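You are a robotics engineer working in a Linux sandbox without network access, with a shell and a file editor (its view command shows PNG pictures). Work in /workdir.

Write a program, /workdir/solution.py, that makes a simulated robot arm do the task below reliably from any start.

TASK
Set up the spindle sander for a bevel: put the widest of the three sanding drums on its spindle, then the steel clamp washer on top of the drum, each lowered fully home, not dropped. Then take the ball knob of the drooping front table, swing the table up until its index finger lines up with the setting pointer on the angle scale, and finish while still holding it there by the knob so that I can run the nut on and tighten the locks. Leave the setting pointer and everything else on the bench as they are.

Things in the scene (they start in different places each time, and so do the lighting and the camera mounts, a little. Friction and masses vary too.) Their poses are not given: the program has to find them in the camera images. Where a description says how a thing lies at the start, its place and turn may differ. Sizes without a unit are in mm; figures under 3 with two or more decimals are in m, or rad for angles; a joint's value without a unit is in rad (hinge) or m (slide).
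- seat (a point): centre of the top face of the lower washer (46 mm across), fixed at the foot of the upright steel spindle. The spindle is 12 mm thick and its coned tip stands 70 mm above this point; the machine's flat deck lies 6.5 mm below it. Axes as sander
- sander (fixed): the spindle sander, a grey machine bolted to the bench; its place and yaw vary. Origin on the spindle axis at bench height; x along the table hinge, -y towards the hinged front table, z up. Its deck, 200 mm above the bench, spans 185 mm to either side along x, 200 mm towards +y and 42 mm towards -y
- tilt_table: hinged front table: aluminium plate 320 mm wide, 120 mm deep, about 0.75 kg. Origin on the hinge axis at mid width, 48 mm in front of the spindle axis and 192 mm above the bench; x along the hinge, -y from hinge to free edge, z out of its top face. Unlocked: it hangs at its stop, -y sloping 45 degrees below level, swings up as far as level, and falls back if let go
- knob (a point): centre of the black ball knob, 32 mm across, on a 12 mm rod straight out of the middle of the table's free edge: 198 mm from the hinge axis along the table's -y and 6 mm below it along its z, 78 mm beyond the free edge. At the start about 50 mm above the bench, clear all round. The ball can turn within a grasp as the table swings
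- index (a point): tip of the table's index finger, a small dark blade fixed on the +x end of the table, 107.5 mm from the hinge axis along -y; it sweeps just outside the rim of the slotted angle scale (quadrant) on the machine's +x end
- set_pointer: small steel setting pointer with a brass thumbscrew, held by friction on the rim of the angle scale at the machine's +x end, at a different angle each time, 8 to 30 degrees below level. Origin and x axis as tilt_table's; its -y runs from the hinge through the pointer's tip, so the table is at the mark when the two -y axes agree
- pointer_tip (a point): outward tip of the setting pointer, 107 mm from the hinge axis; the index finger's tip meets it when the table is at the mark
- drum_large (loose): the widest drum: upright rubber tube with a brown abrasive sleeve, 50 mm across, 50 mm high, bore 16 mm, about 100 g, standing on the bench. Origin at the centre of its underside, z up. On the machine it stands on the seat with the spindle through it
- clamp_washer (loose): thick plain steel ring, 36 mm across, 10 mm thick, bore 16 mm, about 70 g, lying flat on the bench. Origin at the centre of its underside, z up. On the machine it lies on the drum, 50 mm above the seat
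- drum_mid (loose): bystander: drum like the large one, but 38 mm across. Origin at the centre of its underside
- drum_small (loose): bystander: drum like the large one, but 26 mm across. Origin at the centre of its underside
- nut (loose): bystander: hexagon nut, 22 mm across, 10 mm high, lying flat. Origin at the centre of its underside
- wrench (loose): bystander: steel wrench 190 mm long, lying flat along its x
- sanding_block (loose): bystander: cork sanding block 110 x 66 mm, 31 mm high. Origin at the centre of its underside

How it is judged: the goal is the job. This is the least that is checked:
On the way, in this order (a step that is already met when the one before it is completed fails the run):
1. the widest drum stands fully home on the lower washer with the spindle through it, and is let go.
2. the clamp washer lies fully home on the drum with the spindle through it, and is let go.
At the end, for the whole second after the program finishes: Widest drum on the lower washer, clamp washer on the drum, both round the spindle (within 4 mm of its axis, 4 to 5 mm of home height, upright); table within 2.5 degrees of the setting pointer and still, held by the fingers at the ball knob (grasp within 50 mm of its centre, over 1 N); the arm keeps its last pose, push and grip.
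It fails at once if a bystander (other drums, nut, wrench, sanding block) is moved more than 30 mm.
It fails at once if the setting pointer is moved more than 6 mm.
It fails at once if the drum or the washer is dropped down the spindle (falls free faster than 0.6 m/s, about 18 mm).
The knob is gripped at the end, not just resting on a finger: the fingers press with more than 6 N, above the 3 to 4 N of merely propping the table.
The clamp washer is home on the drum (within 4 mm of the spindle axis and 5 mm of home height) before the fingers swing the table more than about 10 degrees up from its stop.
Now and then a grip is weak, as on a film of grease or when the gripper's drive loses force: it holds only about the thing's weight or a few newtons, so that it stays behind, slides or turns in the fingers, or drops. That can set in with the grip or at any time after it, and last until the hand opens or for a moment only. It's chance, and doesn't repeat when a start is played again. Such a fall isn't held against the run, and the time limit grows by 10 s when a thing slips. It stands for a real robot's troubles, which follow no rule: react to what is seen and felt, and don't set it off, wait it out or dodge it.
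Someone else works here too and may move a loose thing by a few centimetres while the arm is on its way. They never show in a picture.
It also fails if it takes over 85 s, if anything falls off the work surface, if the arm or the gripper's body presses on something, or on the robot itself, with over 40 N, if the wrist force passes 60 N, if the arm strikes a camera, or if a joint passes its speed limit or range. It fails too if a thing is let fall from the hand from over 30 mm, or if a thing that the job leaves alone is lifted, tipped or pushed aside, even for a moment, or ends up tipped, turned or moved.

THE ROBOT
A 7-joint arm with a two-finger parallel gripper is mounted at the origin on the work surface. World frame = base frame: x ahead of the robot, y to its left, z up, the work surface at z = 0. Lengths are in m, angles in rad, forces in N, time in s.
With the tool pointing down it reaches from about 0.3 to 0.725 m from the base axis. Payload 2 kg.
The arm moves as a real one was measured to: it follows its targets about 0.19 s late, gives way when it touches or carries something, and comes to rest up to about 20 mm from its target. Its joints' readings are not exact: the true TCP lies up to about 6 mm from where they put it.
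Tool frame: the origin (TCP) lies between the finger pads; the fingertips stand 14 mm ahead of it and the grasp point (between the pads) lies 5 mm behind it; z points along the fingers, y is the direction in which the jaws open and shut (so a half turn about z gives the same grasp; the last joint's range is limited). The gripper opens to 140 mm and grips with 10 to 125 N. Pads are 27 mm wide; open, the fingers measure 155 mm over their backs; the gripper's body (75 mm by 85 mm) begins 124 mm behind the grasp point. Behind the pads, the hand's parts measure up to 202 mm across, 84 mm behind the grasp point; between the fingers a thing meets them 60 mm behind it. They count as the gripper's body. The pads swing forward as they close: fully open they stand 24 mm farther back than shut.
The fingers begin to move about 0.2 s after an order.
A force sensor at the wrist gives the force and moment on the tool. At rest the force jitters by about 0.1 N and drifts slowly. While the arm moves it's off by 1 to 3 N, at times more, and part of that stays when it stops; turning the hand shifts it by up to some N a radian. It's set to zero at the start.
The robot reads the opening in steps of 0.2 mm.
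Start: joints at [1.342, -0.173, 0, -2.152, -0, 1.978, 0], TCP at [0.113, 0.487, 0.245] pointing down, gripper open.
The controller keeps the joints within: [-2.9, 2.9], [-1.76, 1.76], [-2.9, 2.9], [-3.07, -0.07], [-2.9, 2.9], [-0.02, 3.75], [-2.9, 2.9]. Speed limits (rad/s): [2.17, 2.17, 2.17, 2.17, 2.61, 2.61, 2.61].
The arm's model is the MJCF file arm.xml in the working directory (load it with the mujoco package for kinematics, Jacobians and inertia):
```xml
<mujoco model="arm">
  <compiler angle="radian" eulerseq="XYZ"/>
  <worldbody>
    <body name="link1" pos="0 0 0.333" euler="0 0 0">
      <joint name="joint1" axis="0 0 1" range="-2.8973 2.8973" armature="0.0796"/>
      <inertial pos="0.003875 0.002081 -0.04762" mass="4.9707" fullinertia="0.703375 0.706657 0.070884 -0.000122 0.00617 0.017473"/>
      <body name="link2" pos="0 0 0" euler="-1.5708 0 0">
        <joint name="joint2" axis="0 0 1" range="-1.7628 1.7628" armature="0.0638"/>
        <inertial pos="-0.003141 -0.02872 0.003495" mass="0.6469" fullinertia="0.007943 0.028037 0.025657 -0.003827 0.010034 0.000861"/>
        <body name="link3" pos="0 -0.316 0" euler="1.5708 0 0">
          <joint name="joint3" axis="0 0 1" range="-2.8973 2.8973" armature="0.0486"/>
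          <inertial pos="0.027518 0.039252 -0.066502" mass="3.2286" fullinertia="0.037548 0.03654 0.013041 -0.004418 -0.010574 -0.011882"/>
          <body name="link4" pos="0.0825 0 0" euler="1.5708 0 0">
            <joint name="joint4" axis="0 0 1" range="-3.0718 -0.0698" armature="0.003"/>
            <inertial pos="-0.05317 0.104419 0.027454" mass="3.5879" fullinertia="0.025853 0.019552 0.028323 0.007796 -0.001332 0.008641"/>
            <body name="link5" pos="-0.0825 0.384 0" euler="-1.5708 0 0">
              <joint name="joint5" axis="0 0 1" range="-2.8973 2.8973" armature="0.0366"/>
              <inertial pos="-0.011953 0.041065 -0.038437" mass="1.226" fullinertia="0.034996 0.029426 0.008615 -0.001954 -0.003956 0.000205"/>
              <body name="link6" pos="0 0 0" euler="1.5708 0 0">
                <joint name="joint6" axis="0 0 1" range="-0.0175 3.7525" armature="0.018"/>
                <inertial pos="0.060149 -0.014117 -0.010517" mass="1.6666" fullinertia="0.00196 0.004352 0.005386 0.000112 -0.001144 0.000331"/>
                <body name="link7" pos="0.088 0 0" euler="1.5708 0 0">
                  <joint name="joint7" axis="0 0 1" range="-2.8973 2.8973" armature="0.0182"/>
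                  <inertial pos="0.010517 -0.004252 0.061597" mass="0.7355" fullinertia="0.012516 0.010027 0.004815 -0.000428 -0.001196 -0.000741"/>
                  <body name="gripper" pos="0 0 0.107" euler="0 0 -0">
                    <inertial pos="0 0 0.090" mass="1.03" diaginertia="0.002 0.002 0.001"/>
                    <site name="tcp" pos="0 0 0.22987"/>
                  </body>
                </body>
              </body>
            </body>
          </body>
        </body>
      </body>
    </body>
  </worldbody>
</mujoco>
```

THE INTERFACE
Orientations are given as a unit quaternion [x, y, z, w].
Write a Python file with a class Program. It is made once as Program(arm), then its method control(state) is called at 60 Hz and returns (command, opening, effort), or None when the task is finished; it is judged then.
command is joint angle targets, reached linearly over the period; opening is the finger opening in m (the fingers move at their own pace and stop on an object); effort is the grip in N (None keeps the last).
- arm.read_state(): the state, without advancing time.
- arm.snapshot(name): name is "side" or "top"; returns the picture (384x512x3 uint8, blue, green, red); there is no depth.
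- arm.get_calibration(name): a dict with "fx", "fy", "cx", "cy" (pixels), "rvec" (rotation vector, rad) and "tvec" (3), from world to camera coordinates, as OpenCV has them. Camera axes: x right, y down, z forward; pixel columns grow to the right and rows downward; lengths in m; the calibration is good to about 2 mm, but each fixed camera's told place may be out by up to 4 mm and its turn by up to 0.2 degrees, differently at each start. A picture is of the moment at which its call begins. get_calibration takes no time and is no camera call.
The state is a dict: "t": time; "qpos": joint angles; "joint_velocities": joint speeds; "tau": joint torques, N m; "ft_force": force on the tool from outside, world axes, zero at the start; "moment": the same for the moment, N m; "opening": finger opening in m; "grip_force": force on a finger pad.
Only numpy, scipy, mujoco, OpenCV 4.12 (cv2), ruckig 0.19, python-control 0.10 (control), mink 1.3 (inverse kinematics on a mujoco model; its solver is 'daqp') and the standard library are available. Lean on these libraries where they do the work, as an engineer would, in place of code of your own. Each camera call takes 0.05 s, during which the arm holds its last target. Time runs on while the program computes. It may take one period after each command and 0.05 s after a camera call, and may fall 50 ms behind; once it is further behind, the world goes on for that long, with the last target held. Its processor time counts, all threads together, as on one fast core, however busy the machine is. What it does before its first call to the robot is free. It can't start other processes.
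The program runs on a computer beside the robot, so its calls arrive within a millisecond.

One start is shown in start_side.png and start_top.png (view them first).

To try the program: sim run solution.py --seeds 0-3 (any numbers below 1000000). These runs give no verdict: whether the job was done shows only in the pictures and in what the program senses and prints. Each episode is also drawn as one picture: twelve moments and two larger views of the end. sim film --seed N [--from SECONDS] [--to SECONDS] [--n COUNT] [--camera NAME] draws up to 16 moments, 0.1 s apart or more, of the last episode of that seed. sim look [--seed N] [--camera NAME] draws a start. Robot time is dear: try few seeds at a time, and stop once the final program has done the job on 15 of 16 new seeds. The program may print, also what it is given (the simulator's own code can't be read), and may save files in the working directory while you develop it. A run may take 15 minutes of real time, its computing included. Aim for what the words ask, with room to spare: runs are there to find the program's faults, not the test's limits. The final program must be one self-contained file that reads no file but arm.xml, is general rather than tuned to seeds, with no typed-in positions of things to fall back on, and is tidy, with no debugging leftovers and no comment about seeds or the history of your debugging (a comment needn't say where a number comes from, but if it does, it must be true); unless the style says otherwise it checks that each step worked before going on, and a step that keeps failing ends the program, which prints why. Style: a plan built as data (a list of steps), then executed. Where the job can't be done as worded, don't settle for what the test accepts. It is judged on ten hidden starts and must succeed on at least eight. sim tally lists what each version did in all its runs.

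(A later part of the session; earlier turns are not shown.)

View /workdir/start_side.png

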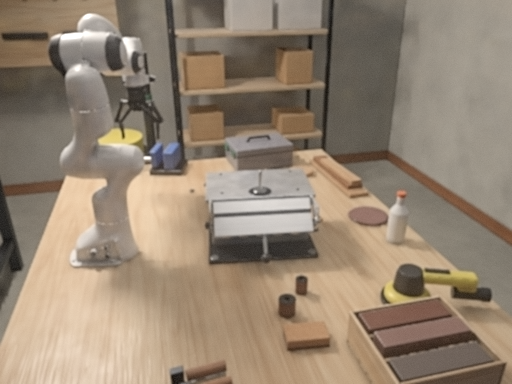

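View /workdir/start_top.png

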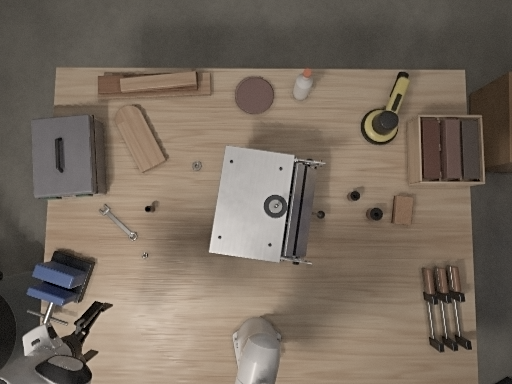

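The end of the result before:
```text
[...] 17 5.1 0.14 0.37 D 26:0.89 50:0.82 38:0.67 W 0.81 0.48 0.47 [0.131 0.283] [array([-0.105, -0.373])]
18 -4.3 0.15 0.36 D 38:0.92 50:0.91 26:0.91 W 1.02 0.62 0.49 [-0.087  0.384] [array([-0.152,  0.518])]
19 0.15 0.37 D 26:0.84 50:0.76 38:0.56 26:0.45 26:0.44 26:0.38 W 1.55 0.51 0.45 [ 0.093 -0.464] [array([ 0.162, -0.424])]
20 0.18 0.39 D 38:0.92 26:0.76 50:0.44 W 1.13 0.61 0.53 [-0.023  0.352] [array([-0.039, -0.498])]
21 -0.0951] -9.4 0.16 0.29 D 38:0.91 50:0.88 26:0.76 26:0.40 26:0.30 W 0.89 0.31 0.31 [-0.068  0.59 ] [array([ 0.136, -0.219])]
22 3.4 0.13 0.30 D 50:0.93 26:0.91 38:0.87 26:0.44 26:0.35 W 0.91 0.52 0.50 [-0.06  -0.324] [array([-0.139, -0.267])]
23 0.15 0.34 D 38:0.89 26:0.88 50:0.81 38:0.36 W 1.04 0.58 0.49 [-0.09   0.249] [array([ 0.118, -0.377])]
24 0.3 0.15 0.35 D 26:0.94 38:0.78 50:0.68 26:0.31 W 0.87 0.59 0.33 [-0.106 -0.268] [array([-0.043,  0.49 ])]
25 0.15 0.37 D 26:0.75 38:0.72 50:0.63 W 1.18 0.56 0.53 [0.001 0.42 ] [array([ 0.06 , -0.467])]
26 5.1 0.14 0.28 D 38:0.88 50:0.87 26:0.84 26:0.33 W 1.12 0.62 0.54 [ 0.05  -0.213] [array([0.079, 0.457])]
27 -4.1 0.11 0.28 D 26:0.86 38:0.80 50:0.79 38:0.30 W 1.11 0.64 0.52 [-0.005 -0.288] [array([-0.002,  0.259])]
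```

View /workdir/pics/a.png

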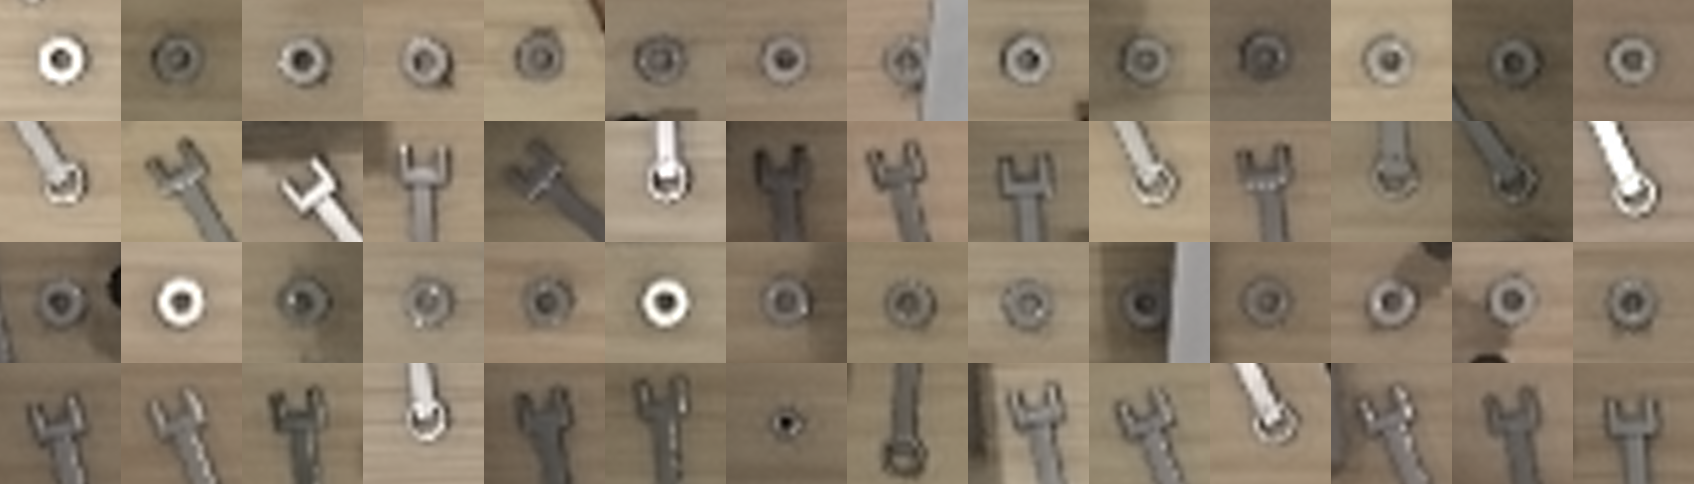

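```bash
cd /workdir; python - <<'E'
s=open('src/b_vision.py').read()
a=s.index('    def find(self, part)');s=s[:a]+'''    def has_handle(self, foot):
        """True for an end of the wrench: a bar of steel leads away from it."""
        rays = foot + compass(72)[:, None] * np.arange(0.022, 0.08, 0.004)[:, None]
        steel = self.camera.sample(self.grey, rays) * self.camera.sample(self.clear, rays)
        return not self.level and steel.min(1).max() > 0.25

    def find(self, part):
        """Feet of the things that look like the part, the likeliest first."""
        if part is DRUM:
            return [foot for _, radius, foot in self.drums if radius == DRUM.radius]
        starts = self.candidates(self.grey, WASHER.height, (0.008, 0.018), (0.022, 0.032), 14)
        fits = sorted((self.best_fit(start, self.rate_washer) for start in starts), key=lambda fit: -fit[0])
        drums = [(radius, foot) for rating, radius, foot in self.drums if rating > 0.55]
        return [foot for rating, foot in fits if rating > 0.45 and not self.has_handle(foot)
                and all(np.linalg.norm(foot - other) > radius + 0.01 for radius, other in drums)]

    def clutter(self, part, foot):
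        """Maps of the surface: where things other than the part lie, and where the arm is in the way."""
        known = [(r, DRUM.height, f) for rating, r, f in self.drums if rating > 0.55]
        known += [(part.radius, part.height, foot)] if part else []
        outlines = [np.vstack([f + (r + 0.006) * compass(16) + z * UP for z in (0, h)]) for r, h, f in known]
        free = self.clear * (1 - self.camera.cover(self.clear.shape, outlines))
        things = (cv2.GaussianBlur(self.grey, (0, 0), 0.7) > 0.33) | (self.cork > 0.075)
        taken = self.camera.sample(things * free * (not self.level), self.points) > 0.5
        for radius, _, other in known:
            if part is None or np.linalg.norm(other - foot) > 0.01:
                taken |= np.linalg.norm(self.points - other, axis=2) < radius + 0.003
        return taken, self.camera.sample(self.arm_mask, self.points) > 0

    def distances(self, taken):
        """A function that gives the distance of points from the taken places of the surface."""
        field = cv2.distanceTransform((~taken).astype(np.uint8), cv2.DIST_L2, 5) * self.CELL

        def lookup(points):
            index = (points[..., :2] - self.points[0, 0, :2]) / self.CELL
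            return map_coordinates(field, np.moveaxis(index, -1, 0), order=1, mode="nearest")
        return lookup


'''
s=s.replace('''        wood = np.median(camera.sample(warmth, self.points)[camera.sample(hidden, self.points) == 0])
''','''        redness = cv2.GaussianBlur(np.log((image[..., 2] + 12) / (image[..., 1] + 12)), (0, 0), 1.0)
        bench = self.points[::4, ::4] - level * UP
        bench = bench[camera.sample(hidden, bench) == 0]
        wood = np.median(camera.sample(warmth, bench))
        self.cork = redness - np.median(camera.sample(redness, bench))
''').replace("if rating > 0.3:","if rating > 0.25:")
open('src/b_vision.py','w').write(s)
s=open('src/a_head.py').read()
s=s.replace("import mujoco\nimport numpy as np\n","import mink\nimport mujoco\nimport numpy as np\nimport ruckig\nfrom scipy.ndimage import map_coordinates\n")
open('src/a_head.py','w').write(s)
E
cat > e3.py <<'E'
import pickle,time,sys,glob
exec(open('src/a_head.py').read()+open('src/b_vision.py').read());DEBUG=0
S=pickle.load(open('data/S.pk','rb'));A=[]
for k in range(28):
    d=pickle.load(open(f'data/g{k}.pkl','rb'));im=np.mean(d['top'][:2],0).astype('f4');cam=Camera(d['top_cal']);s=Sander(*S[k]);v=TopView(cam,im,s,[])
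    w=v.find(WASHER);print(k,len(w),len(v.find(DRUM)),end=' | ');t,_=v.clutter(WASHER,w[0]);o=cam.sample(im,v.points);o[t]=o[t]*.5+[0,0,127];A.append(o[::-1,::-1][20:190])
cv2.imwrite('pics/a.png',(np.vstack([np.hstack(A[i:i+4]) for i in range(0,28,4)])).clip(0,255).astype('u1'))
E
python e3.py; python - <<'E'
import ruckig,mink,inspect
print([x for x in dir(ruckig) if x[0]!='_']);print(inspect.signature(mink.solve_ik),inspect.signature(mink.FrameTask),inspect.signature(mink.PostureTask))
E
```

View /workdir/pics/a.png

```text
0 1 1 | 1 1 1 | 2 1 1 | 3 1 1 | 4 1 2 | 5 1 1 | 6 1 1 | 7 1 1 | 8 1 1 | 9 1 1 | 10 1 1 | 11 1 1 | 12 1 1 | 13 1 1 | 14 1 1 | 15 1 1 | 16 1 1 | 17 1 1 | 18 1 1 | 19 1 1 | 20 2 1 | 21 1 1 | 22 1 1 | 23 1 1 | 24 1 1 | 25 1 1 | 26 1 1 | 27 1 1 | 
Traceback (most recent call last):
  File "<stdin>", line 1, in <module>
ImportError: libstdc++.so.6: cannot open shared object file: No such file or directory
```

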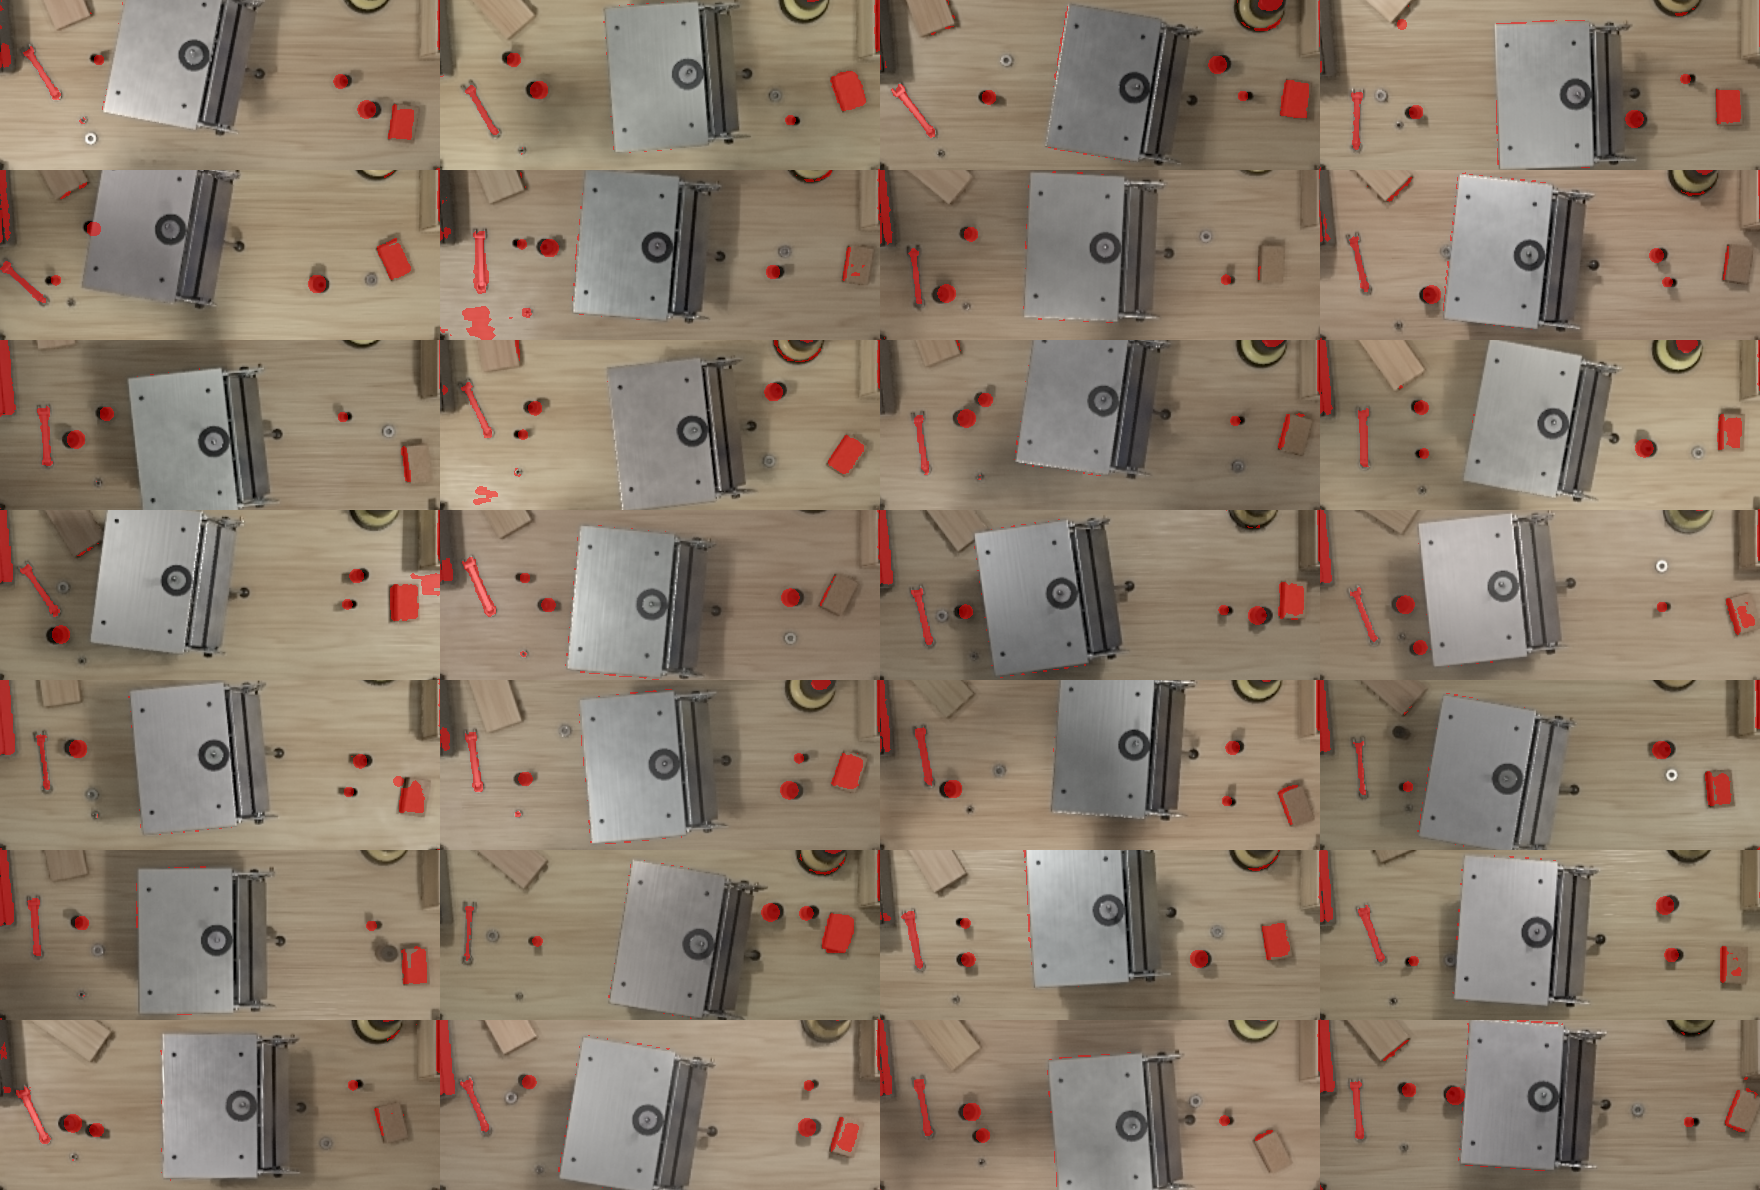

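```bash
cd /workdir; python - <<'E'
s=open('src/b_vision.py').read()
s=s.replace('''        known = [(r, DRUM.height, f) for rating, r, f in self.drums if rating > 0.55]
''','''        known = [(r, DRUM.height, f) for r, f in self.drums.items()]
''')
s=s.replace('''        free = self.clear * (1 - self.camera.cover(self.clear.shape, outlines))
        things = (cv2.GaussianBlur(self.grey, (0, 0), 0.7) > 0.33) | (self.cork > 0.075)
''','''        free = cv2.erode(self.clear, None) * (1 - self.camera.cover(self.clear.shape, outlines))
        smooth = cv2.GaussianBlur(self.grey, (0, 0), 0.7)
        steel = smooth - cv2.morphologyEx(smooth, cv2.MORPH_OPEN, np.ones((13, 13))) > 0.33
        speck = abs(self.light - cv2.medianBlur(self.light, 5)) * free > 0.2
        things = steel | (smooth > 0.6) | (self.cork > 0.045) | (cv2.dilate(speck.astype(np.uint8), None) > 0)
''')
a=s.index('    def find_drums');b=s.index('    def rate_washer')
s=s[:a]+'''    def find_drums(self):
        """The foot of the best match for each size of standing drum, by radius."""
        found = []
        for start in self.candidates(-self.light, DRUM.height, (0, 0.017), (0.03, 0.04), 8):
            fits = [(*self.best_fit(start, lambda c: self.rate_drum(c, r)), r) for r in DRUM_RADII]
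            found.append(max(fits, key=lambda fit: fit[0]))
        return {radius: foot for rating, foot, radius in sorted(found, key=lambda fit: fit[0]) if rating > 0.3}

'''+s[b:]
a=s.index('    def find(self');b=s.index('    def clutter')
s=s[:a]+'''    def find(self, part):
        """The part's foot, or None if it does not show."""
        if part is DRUM:
            return self.drums.get(DRUM.radius)
        starts = self.candidates(self.grey, WASHER.height, (0.008, 0.018), (0.022, 0.032), 14)
        fits = sorted((self.best_fit(start, self.rate_washer) for start in starts), key=lambda fit: -fit[0])
        for rating, foot in fits:
            on_drum = any(np.linalg.norm(foot - other) < r + 0.01 for r, other in self.drums.items())
            if rating > 0.5 and not on_drum and not self.has_handle(foot):
                return foot
        return None

'''+s[b:]
open('src/b_vision.py','w').write(s)
E
sed -i 's/print(k,len(w),len(v.find(DRUM)),end=" | ");//; s/print(k,len(w).*| .);t/t/; s/w\[0\]/w/' e3.py; python e3.py
cat > src/d_robot.py <<'E'
# ---------------------------------------------------------------- the arm

# A pose is (x, y, z, yaw, tilt): the point between the shut fingertips, the hand's turn about
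# the vertical, and its lean about the line along which the jaws move.
TIP_AHEAD = 0.014
PAD_HALF, PAD_THICKNESS = 0.0135, 0.0075
FAST = (0.55, 2.0, 1.8)         # speed, acceleration, turning speed
CARRY = (0.45, 1.5, 1.6)
NEAR = (0.12, 0.8, 1.0)
LOWER = (0.035, 0.5, 1.0)
FEEL = (0.018, 0.4, 1.0)
BUMP_FORCE = 14.0


def hand_axes(yaw, tilt):
    return turn("z", yaw) @ np.diag([1.0, -1.0, -1.0]) @ turn("y", tilt)


def pad_setback(opening):
    """How far the pads stand behind their shut position; they swing on 100 mm links."""
    return 0.1 - np.sqrt(0.1 ** 2 - (opening / 2 - 0.005) ** 2)


def hand_outline(opening):
    """Points on the hand's outside, in its own axes, from the point between the shut fingertips."""
    pad, knuckle = opening / 2 + PAD_THICKNESS, 0.064 + 0.27 * opening
    sections = [(0.0, PAD_HALF, pad), (0.035, PAD_HALF, pad + 0.004), (0.07, 0.016, pad + 0.018),
                (0.103, 0.02, knuckle), (0.143, 0.0375, 0.064), (0.175, 0.0375, 0.064),
                (0.205, 0.0375, 0.0425), (0.24, 0.045, 0.045), (0.28, 0.05, 0.05)]
    return np.vstack([grid([-x, x], [-y, 0, y] if back > 0.11 else [-y, y], [-back])
                      for back, x, y in sections])


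class Servo:
    """Makes the soft, sticky joints follow a reference closely.

    The arm's own impedance law, its delay and its joint friction were fitted to logged motion.
    """

    JOINT_STIFFNESS = np.diag([40, 30, 50, 25, 35, 25, 10])
    JOINT_DAMPING = np.diag([4, 6, 5, 5, 3, 2, 1])
    FLANGE_STIFFNESS, FLANGE_DAMPING = np.repeat([400, 15], 3), np.repeat([37, 2], 3)
    FRICTION = np.array([0.93, 0.93, 0.8, 0.95, 0.83, 0.75, 0.53])

    def __init__(self, model, q):
        self.model, self.data = model, mujoco.MjData(model)
        self.history = deque([q] * 7, 7)        # its oldest two entries are due now
        self.integral = np.zeros(7)

    def command(self, reference, q, speed):
        past = self.history
        past.append(reference)
        acceleration = np.clip((past[-1] - 2 * past[-2] + past[-3]) / DT ** 2, -12, 12)
        velocity = (past[-1] - past[-2]) / DT + acceleration * DT / 2
        error = (past[0] + past[1]) / 2 - q
        coming_error = error + 0.07 * ((past[1] - past[0]) / DT - speed)

        self.data.qpos[:] = reference
        mujoco.mj_forward(self.model, self.data)
        jacobian, inertial = np.zeros((6, 7)), np.zeros(7)
        mujoco.mj_jacBody(self.model, self.data, jacobian[:3], jacobian[3:], self.model.body("gripper").id)
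        mujoco.mj_mulM(self.model, self.data, inertial, acceleration)
        stiffness = jacobian.T * self.FLANGE_STIFFNESS @ jacobian + self.JOINT_STIFFNESS
        damping = jacobian.T * self.FLANGE_DAMPING @ jacobian + self.JOINT_DAMPING

        self.integral = np.clip(self.integral + 2.2 * DT * stiffness @ error, -5, 5)
        sliding = np.clip((velocity + 10 * coming_error) / 0.005, -1, 1)
        torque = inertial + damping @ velocity + 0.88 * self.FRICTION * sliding + self.integral
        return reference + np.linalg.solve(stiffness, torque) + 0.6 * coming_error


class Robot:
    """Motions are generators that yield one command per control period."""

    def __init__(self, model, state):
        self.model, self.data = model, mujoco.MjData(model)
        self.forces = deque(maxlen=12)
        self.sense(state)
        self.servo = Servo(model, state["qpos"].copy())
        self.reference = mink.Configuration(model, state["qpos"].copy())
        self.hand_task = mink.FrameTask("tcp", "site", position_cost=1.0, orientation_cost=0.5)
        self.elbow_task = mink.PostureTask(model, cost=[0, 0, 0.01, 0, 0, 0, 0], gain=0.02)
        self.elbow_task.set_target(np.zeros(7))
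        self.limits = [mink.ConfigurationLimit(model, min_distance_from_limits=0.06)]
        self.planner, self.path, self.step = ruckig.Ruckig(5, DT), ruckig.InputParameter(5), ruckig.OutputParameter(5)
        self.path.synchronization = ruckig.Synchronization.Phase
        axes = self.data.site("tcp").xmat.reshape(3, 3)
        self.path.current_position = [*self.tip, np.arctan2(axes[1, 0], axes[0, 0]), 0.0]
        self.aim(self.pose, NEAR)
        self.arrived = True
        self.jaws, self.effort = state["opening"], 40.0
        self.held_width = None      # set while a thing is expected between the fingers
        self.force_zero = np.zeros(3)

    def sense(self, state):
        self.state = state
        self.forces.append(state["ft_force"])
        self.data.qpos[:] = state["qpos"]
        mujoco.mj_kinematics(self.model, self.data)
        site = self.data.site("tcp")
        self.tip = site.xpos + TIP_AHEAD * site.xmat.reshape(3, 3)[:, 2]

    @property
    def pose(self):
        """The pose being commanded; `tip` is the measured position."""
        return np.array(self.path.current_position)

    def force(self, periods=3):
        return np.mean(list(self.forces)[-periods:], axis=0) - self.force_zero

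    def zero_force(self):
        self.force_zero = self.force_zero + self.force(8)

    def solids(self):
        """Rough convex hulls of the arm, to tell what it hides from the top camera."""
        at = [self.data.body(name).xpos for name in ("link2", "link4", "link6", "link7", "gripper")]
        site = self.data.site("tcp")
        hand = self.tip + hand_outline(self.state["opening"]) @ site.xmat.reshape(3, 3).T
        links = zip(at, at[1:], (0.1, 0.11, 0.08, 0.065))
        return [hand] + [np.vstack([a + r * compass(12), b + r * compass(12)]) for a, b, r in links]

    def aim(self, pose, pace):
        speed, acceleration, turning = pace
        self.path.target_position = list(pose)
        self.path.max_velocity = [speed] * 3 + [turning, 0.6]
        self.path.max_acceleration = [acceleration] * 3 + [5.0, 2.0]
        self.path.max_jerk = [12.0] * 3 + [30.0, 12.0]
        self.arrived = False

    def shift(self, offset):
        """Displace the motion in progress, and its goal."""
        offset = np.r_[offset, 0, 0]
        self.path.current_position = list(self.pose + offset)
        self.path.target_position = list(self.path.target_position + offset)

    def tick(self):
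        self.arrived = self.planner.update(self.path, self.step) == ruckig.Result.Finished
        self.step.pass_to_input(self.path)
        pose = self.pose
        axes = hand_axes(*pose[3:])
        self.hand_task.set_target(mink.SE3.from_rotation_and_translation(
            mink.SO3.from_matrix(axes), pose[:3] - TIP_AHEAD * axes[:, 2]))
        for _ in range(2):
            self.reference.integrate_inplace(mink.solve_ik(
                self.reference, [self.hand_task, self.elbow_task], DT, "daqp", damping=1e-5, limits=self.limits), DT)
        target = self.servo.command(self.reference.q, self.state["qpos"], self.state["joint_velocities"])
        yield target, self.jaws, self.effort
        if self.held_width and abs(self.state["opening"] - self.held_width) > 0.004:
            self.held_width = None
            raise StepFailed("it slipped out of the fingers")

    def wait(self, seconds):
        for _ in range(round(seconds / DT)):
            yield from self.tick()

    def settle(self, tolerance=0.001, patience=0.6):
        for _ in range(round(patience / DT)):
            yield from self.tick()
            still = abs(self.state["joint_velocities"]).max() < 0.025
            if self.arrived and still and np.linalg.norm(self.tip - self.pose[:3]) < tolerance:
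                return

    def move(self, pose, pace, blend=0.0, bump=BUMP_FORCE):
        """Head for the pose; hand over to the next move within `blend` of it. Fails on a bump."""
        self.aim(pose, pace)
        before = self.force(8)
        while not self.arrived and np.linalg.norm((self.pose - pose) * [1, 1, 1, 0.15, 0.3]) >= blend:
            yield from self.tick()
            if np.linalg.norm(self.force(4) - before) > bump:
                self.aim(np.r_[self.tip, self.pose[3:]], FAST)
                raise StepFailed("the hand bumped into something")

    def move_to(self, point, pace, **options):
        yield from self.move(np.r_[point, self.path.target_position[3:]], pace, **options)

    def probe(self, point, pace, threshold=3.0, yielding=False):
        """Move until something pushes back. Returns the measured tip position then, or None.

        A yielding probe gives way sideways, so that a cone or a bore can guide it.
        """
        direction = (point - self.pose[:3]) / np.linalg.norm(point - self.pose[:3])
        self.aim(np.r_[point, self.pose[3:]], pace)
        overtime = 0.0
        while overtime < 0.2:
            yield from self.tick()
            overtime += DT * self.arrived
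            force = self.force()
            if -force @ direction > threshold or np.linalg.norm(force) > 3 * threshold:
                contact, here = self.tip, self.pose
                here[:3] += direction * ((contact - here[:3]) @ direction)
                self.aim(here, FAST)
                return contact
            if yielding:
                self.give_way(force - direction * (force @ direction))
        return None

    def give_way(self, force):
        size = np.linalg.norm(force)
        if size > 1.2:
            self.shift(force / size * min(0.003 * (size - 1.2), 0.015) * DT)

    def open(self, opening):
        self.held_width, self.jaws = None, opening
        for _ in range(60):
            yield from self.tick()
            if abs(self.state["opening"] - opening) < 0.002:
                return

    def grip(self, width, effort):
        """Shut the fingers, giving way along the jaws, and check that they hold this width."""
        self.jaws, self.effort = 0.0, effort
        along = hand_axes(*self.pose[3:])[:, 1]
        openings = deque(maxlen=8)
        for count in range(90):
            yield from self.tick()
            self.give_way(along * (self.force() @ along))
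            openings.append(self.state["opening"])
            if count > 30 and np.ptp(openings) < 0.0003:
                break
        if abs(openings[-1] - width) > 0.003:
            raise StepFailed(f"the fingers shut to {openings[-1] * 1000:.0f} mm, not {width * 1000:.0f} mm")
        self.held_width = openings[-1]


E
cat > src/c_pointer.py <<'E'
def read_pointer(camera, image, sander):
    return np.radians(18)


E
cat > src/e_job.py <<'E'
# ---------------------------------------------------------------- the job

TRAVEL_Z = 0.30         # fingertip height that clears the spindle and all that stands on the bench
LOOK_Z = 0.12           # fingertip height, above the surface, for the last look before a grasp
PART_GRIP, KNOB_GRIP = 45.0, 60.0


def plan_grasp(sander, distance, foot, radius, tip_z, yaws, tilts):
    """The (pose, opening) round a round thing that leaves the hand the most room."""
    best = (-np.inf, None, None)
    for gap in (0.009, 0.013, 0.018):
        opening = 2 * (radius + gap)
        sweep = np.linspace(radius, opening / 2 + PAD_THICKNESS, 4)
        pads = grid([-PAD_HALF, 0, PAD_HALF], np.r_[sweep, -sweep], [0])
        for tilt in tilts:
            axes = np.array([hand_axes(yaw, tilt).T for yaw in yaws])
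            tips = foot + tip_z * UP
            hand = tips + hand_outline(opening) @ axes
            above = hand[..., 2] > foot[2] + 0.03
            machine = np.where(above, sander.clearance(hand), 1) if foot[2] < DECK_Z else 1 + 0 * above
            room = np.c_[distance(tips + pads @ axes).min(1), machine.min(1) - 0.003, np.full(len(yaws), gap)]
            score = -np.exp(-room / 0.006).sum(1) - 0.5 * abs(tilt) - 0.004 * abs(yaws - np.median(yaws))
            if score.max() > best[0]:
                best = (score.max(), np.r_[tips, yaws[score.argmax()], tilt], opening, room[score.argmax()])
    log("grasp", best)
    return best[1:3]


class Job:
    """The steps of the plan, and what they have found out."""

    def __init__(self, arm, robot):
        self.arm, self.robot = arm, robot
        self.top, self.side = (Camera(arm.get_calibration(name)) for name in ("top", "side"))
        self.sander = self.mark = None
        self.seen = {}                  # part -> (foot, clutter map) from the latest look at it
        self.correction = np.zeros(3)   # where the arm feels the spindle, less where the camera saw it
        self.hang = None                # how far the held part's underside is below the fingertips
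        self.over_spindle = None        # pose that holds the part over the spindle
        self.knob_offset = None         # fingertips less knob centre, as the knob was taken

    # Looking.

    def picture(self, name, frames):
        return np.mean([self.arm.snapshot(name) for _ in range(frames)], axis=0, dtype=np.float32)

    def note(self, part, view):
        """Record the part's place and its surroundings, if it shows in the view."""
        foot = view.find(part)
        if foot is None:
            return False
        taken, hidden = view.clutter(part, foot)
        if part in self.seen and self.seen[part][0][2] == foot[2]:
            log("moved", (foot - self.seen[part][0]) * 1000)
            taken |= hidden & self.seen[part][1]
        self.seen[part] = (foot, taken)
        self.view = view
        return True

    def look(self):
        yield from self.robot.settle(0.003)
        return self.picture("top", 2), self.robot.solids()

    # Getting about.

    def travel(self, pose, pace=FAST, height=TRAVEL_Z):
        """Go up, across and down to the pose."""
        robot = self.robot
        start = robot.pose
        height = max(height, pose[2])
        if start[2] < height - 0.03:
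            yield from robot.move_to(np.r_[start[:2], height], pace, blend=0.05)
        # Cross on an arc about the base, which keeps the arm from folding up.
        middle = (start[:2] + pose[:2]) / 2
        if np.linalg.norm(middle) < 0.38 and np.linalg.norm(start[:2] - pose[:2]) > 0.3:
            middle *= 0.42 / np.linalg.norm(middle)
            yield from robot.move(np.r_[middle, height, (start[3:] + pose[3:]) / 2], pace, blend=0.1)
        yield from robot.move(np.r_[pose[:2], height, pose[3:]], pace, blend=0.015)
        yield from robot.move(pose, pace)

    def approach(self, pose):
        """Go straight to a nearby pose if the machine is not in the way, else over the top."""
        way = np.linspace(self.robot.pose, pose, 8)
        outline = hand_outline(max(self.robot.jaws, self.robot.state["opening"]))
        room = [self.sander.clearance(p[:3] + outline @ hand_axes(*p[3:]).T).min() for p in way]
        if min(room) >= min(0.02, room[0], room[-1]) - 0.002 and np.linalg.norm(way[0, :2] - pose[:2]) < 0.2:
            yield from self.robot.move(pose, FAST)
        else:
            yield from self.travel(pose)

    def lookout(self, pose, surface):
        """A pose near a grasp from which the arm does not hide the thing from the top camera."""
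        away = pose[:2] - self.top.position[:2]
        if surface:
            return np.r_[self.sander.world([0, -0.22, 0])[:2], TRAVEL_Z, pose[3:]]
        distance = np.linalg.norm(away)
        step = np.clip(0.15 - 0.3 * distance, 0.02, 0.1)
        return np.r_[pose[:2] + step * away / distance, LOOK_Z, pose[3:]]

    def grasp_for(self, part):
        foot, taken = self.seen[part]
        azimuth = np.arctan2(foot[1], foot[0])
        yaws = azimuth + np.arange(-0.7, np.pi - 0.7, np.radians(6))
        tilts = np.radians([0, -6, 6, -12, 12])
        return plan_grasp(self.sander, self.view.distances(taken), foot, part.radius, 0.0, yaws, tilts)

    # The steps.

    def survey(self):
        image, solids = yield from self.look()
        image = (image + self.picture("top", 2)) / 2
        self.sander = find_sander(self.top, image)
        view = TopView(self.top, image, self.sander, solids)
        for part in (DRUM, WASHER):
            self.note(part, view)
        self.mark = read_pointer(self.side, self.picture("side", 16), self.sander)

    def locate(self, part):
        """Find the part afresh with the hand close by, as it may have been moved or dropped."""
        if part not in self.seen:
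            yield from self.search(part)
        pose, self.robot.jaws = self.grasp_for(part)
        level = self.seen[part][0][2]
        yield from self.travel(self.lookout(pose, level))
        image, solids = yield from self.look()
        if not self.note(part, TopView(self.top, image, self.sander, solids, level)):
            del self.seen[part]
            raise StepFailed(f"the {part.name} is no longer where it was seen")

    def search(self, part):
        """Stand well aside and look over the bench and the deck."""
        side = np.sign(self.robot.pose[1])
        yield from self.travel(np.array([0.25, 0.42 * side, TRAVEL_Z, side + 0.5, 0.0]))
        image, solids = yield from self.look()
        if not any(self.note(part, TopView(self.top, image, self.sander, solids, z)) for z in (0.0, DECK_Z)):
            raise StepFailed(f"the {part.name} is not to be seen on the bench or the deck")

    def pick(self, part):
        """Feel for the surface with the fingers astride the part, then grip it at a known height."""
        robot = self.robot
        pose, opening = self.grasp_for(part)
        level, robot.jaws = pose[2], opening
        pose[:2] += 0.5 * self.correction[:2]
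        yield from self.approach(np.r_[pose[:2], level + 0.075, pose[3:]])
        yield from robot.settle(0.003, 0.3)
        robot.zero_force()
        yield from robot.move_to(np.r_[pose[:2], level + max(0.018, part.height * 0.3)], NEAR, blend=0.003, bump=6)
        contact = yield from robot.probe(np.r_[pose[:2], level - 0.02], LOWER)
        if contact is None:
            raise StepFailed("the fingers found no surface under the part")
        corner = PAD_HALF * abs(np.sin(pose[4]))
        surface = contact[2] + pad_setback(opening) - corner
        log("surface", surface * 1000)
        if surface > level + 0.009:
            raise StepFailed("a finger came down on something")
        height = surface + corner + part.tip_z - pad_setback(2 * part.radius)
        yield from robot.move_to(np.r_[pose[:2], height], NEAR)
        yield from robot.settle(0.0007, 0.4)
        yield from robot.grip(2 * part.radius, PART_GRIP)
        self.hang = robot.tip[2] - surface
        log("gripped", robot.state["opening"], robot.state["grip_force"], self.hang)
        yield from robot.move_to(robot.pose[:3] + 0.015 * UP, NEAR, blend=0.003)

    def feel_spindle(self, part):
        """Touch the spindle with the part's side, which tells just where it is to the part."""
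        robot, sander = self.robot, self.sander
        behind, beside = sander.axes[:, 1], -sander.axes[:, 0]
        reach = part.radius + SPINDLE_RADIUS
        centre = sander.world([0, 0, part.touch_z + self.hang]) + self.correction
        start = centre + (reach + 0.016) * behind
        attitude = [sander.yaw + np.pi / 2, robot.pose[4]]
        above = TIP_Z + self.hang + self.correction[2] + 0.015
        yield from self.travel(np.r_[start[:2], above, attitude], CARRY, above)
        yield from robot.move_to(start, NEAR, bump=7)

        def touch(direction, towards):
            yield from robot.settle(0.002, 0.3)
            robot.zero_force()
            contact = yield from robot.probe(towards + (reach - 0.018) * direction, FEEL, 2.5)
            if contact is None:
                raise StepFailed(f"the {part.name} did not meet the spindle")
            log("touch", sander.local(contact) * 1000, robot.force())
            return contact

        first = yield from touch(behind, centre)
        centre = centre + behind * ((first - centre) @ behind - reach)
        if part is DRUM:
            # The jaws centre the washer just as they centre the drum, so once will do for both.
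            wide = reach + 0.014
            yield from robot.move_to(centre + wide * behind, NEAR, blend=0.008)
            yield from robot.move_to(centre + wide * (behind + beside) * 0.85, NEAR, blend=0.012, bump=7)
            yield from robot.move_to(centre + wide * beside, NEAR, bump=7)
            second = yield from touch(beside, centre)
            chord = (second - first) * [1, 1, 0]
            inward = np.cross(UP, chord) / np.linalg.norm(chord)
            inward *= -np.sign(inward @ (behind + beside))
            middle = (first + second) / 2 + inward * np.sqrt(max(reach ** 2 - chord @ chord / 4, 0))
            centre = np.r_[middle[:2], centre[2]]
            self.correction[:2] = (centre - sander.origin)[:2]
        log("centre", sander.local(centre) * 1000)
        clear = robot.pose[:3] + 0.2 * (robot.tip - centre) * [1, 1, 0]
        yield from robot.move_to(clear, NEAR, blend=0.003)
        yield from robot.move_to(np.r_[clear[:2], above], NEAR, blend=0.006)
        yield from robot.move_to(np.r_[centre[:2], above], NEAR, bump=7)

    def lower(self, part):
        """Slide the part down the spindle until it is home, and let go."""
        robot = self.robot
        yield from robot.settle(0.0008, 0.5)
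        robot.zero_force()
        home = part.home_z + self.hang + self.correction[2]
        contact = yield from robot.probe(np.r_[robot.pose[:2], home - 0.012], LOWER, 6.0, yielding=True)
        log("seat", None if contact is None else self.sander.local(contact - home * UP) * 1000, robot.force())
        if contact is not None:
            if contact[2] - home > (0.014 if part is DRUM else 0.007):
                raise StepFailed(f"the {part.name} stuck {(contact[2] - home) * 1000:.0f} mm above home")
            if part is DRUM:
                self.correction[2] = np.clip(self.correction[2] + contact[2] - home, -0.005, 0.005)
        yield from robot.wait(0.15)
        yield from robot.open(2 * part.radius + 0.025)
        yield from robot.move_to(np.r_[robot.pose[:2], TRAVEL_Z + 0.01], FAST, blend=0.008)

    def take_knob(self):
        robot, sander = self.robot, self.sander
        knob = sander.on_table(KNOB)
        image, solids = yield from self.look()
        view = TopView(self.top, image, sander, solids)
        pose = np.r_[knob + self.correction - 0.02 * UP, sander.yaw + np.pi / 2, 0.0]
        robot.jaws = 0.06
        yield from self.travel(pose + [0, 0, 0.06, 0, 0])
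        yield from robot.settle(0.003, 0.3)
        robot.zero_force()
        yield from robot.move(pose, NEAR, bump=7)
        yield from robot.settle()
        yield from robot.grip(2 * KNOB_RADIUS, KNOB_GRIP)
        yield from robot.settle()
        log("knob", robot.state["opening"], robot.state["grip_force"], robot.force(), (robot.tip - pose[:3]) * 1000)
        self.knob_offset = robot.tip - knob

    def swing(self):
        robot = self.robot
        for goal in np.radians([30, 24, 18, 12, 8, 18]):
            start = getattr(self, "angle", STOP_ANGLE)
            for angle in np.linspace(start, goal, 10)[1:]:
                yield from robot.move_to(self.sander.on_table(KNOB, angle) + self.knob_offset, (0.07, 0.5, 1), blend=0.006, bump=25)
            self.angle = goal
            yield from robot.wait(0.3)
            yield from robot.settle()
            log("swing", np.degrees(goal), robot.force(), (robot.tip - robot.pose[:3]) * 1000, robot.state["grip_force"])
            self.picture("side", 4), self.picture("top", 2)

    def recover(self):
        yield from self.robot.wait(0.3)
        raise StepFailed("no recovery")


@dataclass(frozen=True)
class Step:
    name: str
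    action: object          # a generator method of Job
    arguments: tuple = ()
    retry_from: str = ""    # the step to go back to if this one fails; itself by default


def mounting(part):
    start = f"locate the {part.name}"
    return [Step(start, Job.locate, (part,)),
            Step(f"pick up the {part.name}", Job.pick, (part,), start),
            Step(f"feel for the spindle with the {part.name}", Job.feel_spindle, (part,), start),
            Step(f"lower the {part.name} home", Job.lower, (part,), start)]


PLAN = [
    Step("survey the bench", Job.survey),
    *mounting(DRUM),
    *mounting(WASHER),
    Step("take the knob", Job.take_knob),
    Step("swing the table to the mark", Job.swing, (), "take the knob"),
]
MAX_FAILURES = 4


class Program:
    def __init__(self, arm):
        self.arm = arm
        self.model = mujoco.MjModel.from_xml_path("arm.xml")
        self.robot = self.commands = None

    def control(self, state):
        if self.robot is None:
            self.robot = Robot(self.model, state)
            self.commands = self.execute(PLAN, Job(self.arm, self.robot))
        self.robot.sense(state)
        return next(self.commands, None)

    def execute(self, plan, job):
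        for step in plan:
            log(step.name)
            try:
                yield from step.action(job, *step.arguments)
            except StepFailed as why:
                print(f"Stopped: could not {step.name}: {why}.")
                return
E
cat > src/z_dev.py <<'E'


import pickle
LOG = dict(states=[], pics=[], msgs=[]); NOW = [None]
np.set_printoptions(precision=3, suppress=True, linewidth=200)
def log(*a):
    t = NOW[0].robot.state["t"]
    LOG["msgs"].append((t, a)); print("%.1f" % t, *a)
_P = Program
_pic = Job.picture
def _picture(self, name, frames):
    im = _pic(self, name, frames); r = self.robot
    LOG["pics"].append((r.state["t"], name, im.astype("f2"), r.state["qpos"], r.solids())); LOG["job"] = dict(sander=self.sander and (*self.sander.origin[:2], self.sander.yaw), mark=self.mark)
    return im
Job.picture = _picture
class Program(_P):
    def control(self, state):
        NOW[0] = self
        try:
            out = super().control(state)
        except Exception:
            import traceback; traceback.print_exc(file=__import__("sys").stdout); out = None
        r = self.robot
        LOG["states"].append(dict(state, tip=r.tip, pose=r.pose, zero=r.force_zero, I=r.servo.integral))
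        if out is None or state["t"] > 84:
            LOG["cal"] = {n: self.arm.get_calibration(n) for n in ("top", "side")}
            k = int(abs(LOG["cal"]["top"]["tvec"][0]) * 1e8); print("ID", k)
            pickle.dump(LOG, open(f"data/r_{k}.pk", "wb")); return None
        return out
E
cat > run.sh <<'E'
#!/bin/bash
cd /workdir; cat src/[a-e]_*.py $EXTRA src/z_dev.py > dev.py; sim run dev.py --seeds $1 $2 > log.txt; cat log.txt >> all_logs.txt
python - <<'P'
import re,os
t=open('log.txt').read()
for b in re.split(r'(?m)^(?=seed \d+: )',t):
    m=re.search(r'ID (\d+)',b)
    if m: os.rename(f'data/r_{m[1]}.pk','data/run%s.pk'%re.match(r'seed (\d+)',b)[1])
P
sed 's/np.float64//g; s/array//g' log.txt
E
chmod +x run.sh; ./run.sh 5 --film
```

View /workdir/pics/a.png

```text
seed 5: ran (4.71 s, 0.16 s of it while the program computed)
  peaks (forces smoothed over 0.04 s; joint_speed as a share of its limit): {'wrist_N': 5.98, 'joint_speed': 0.62}
  printed:
    0.0 survey the bench
    0.0 locate the drum
    0.0 grasp ((-0.08092051210265148), ([0.536, 0.33 , 0.   , 1.736, 0.   ]), 0.086, ([0.021, 0.065, 0.018]))
    Stopped: could not locate the drum: the drum is no longer where it was seen.
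    ID 469647
seed 5 drawn, picture: /workdir/pics/film_30_5.png
1 run
```

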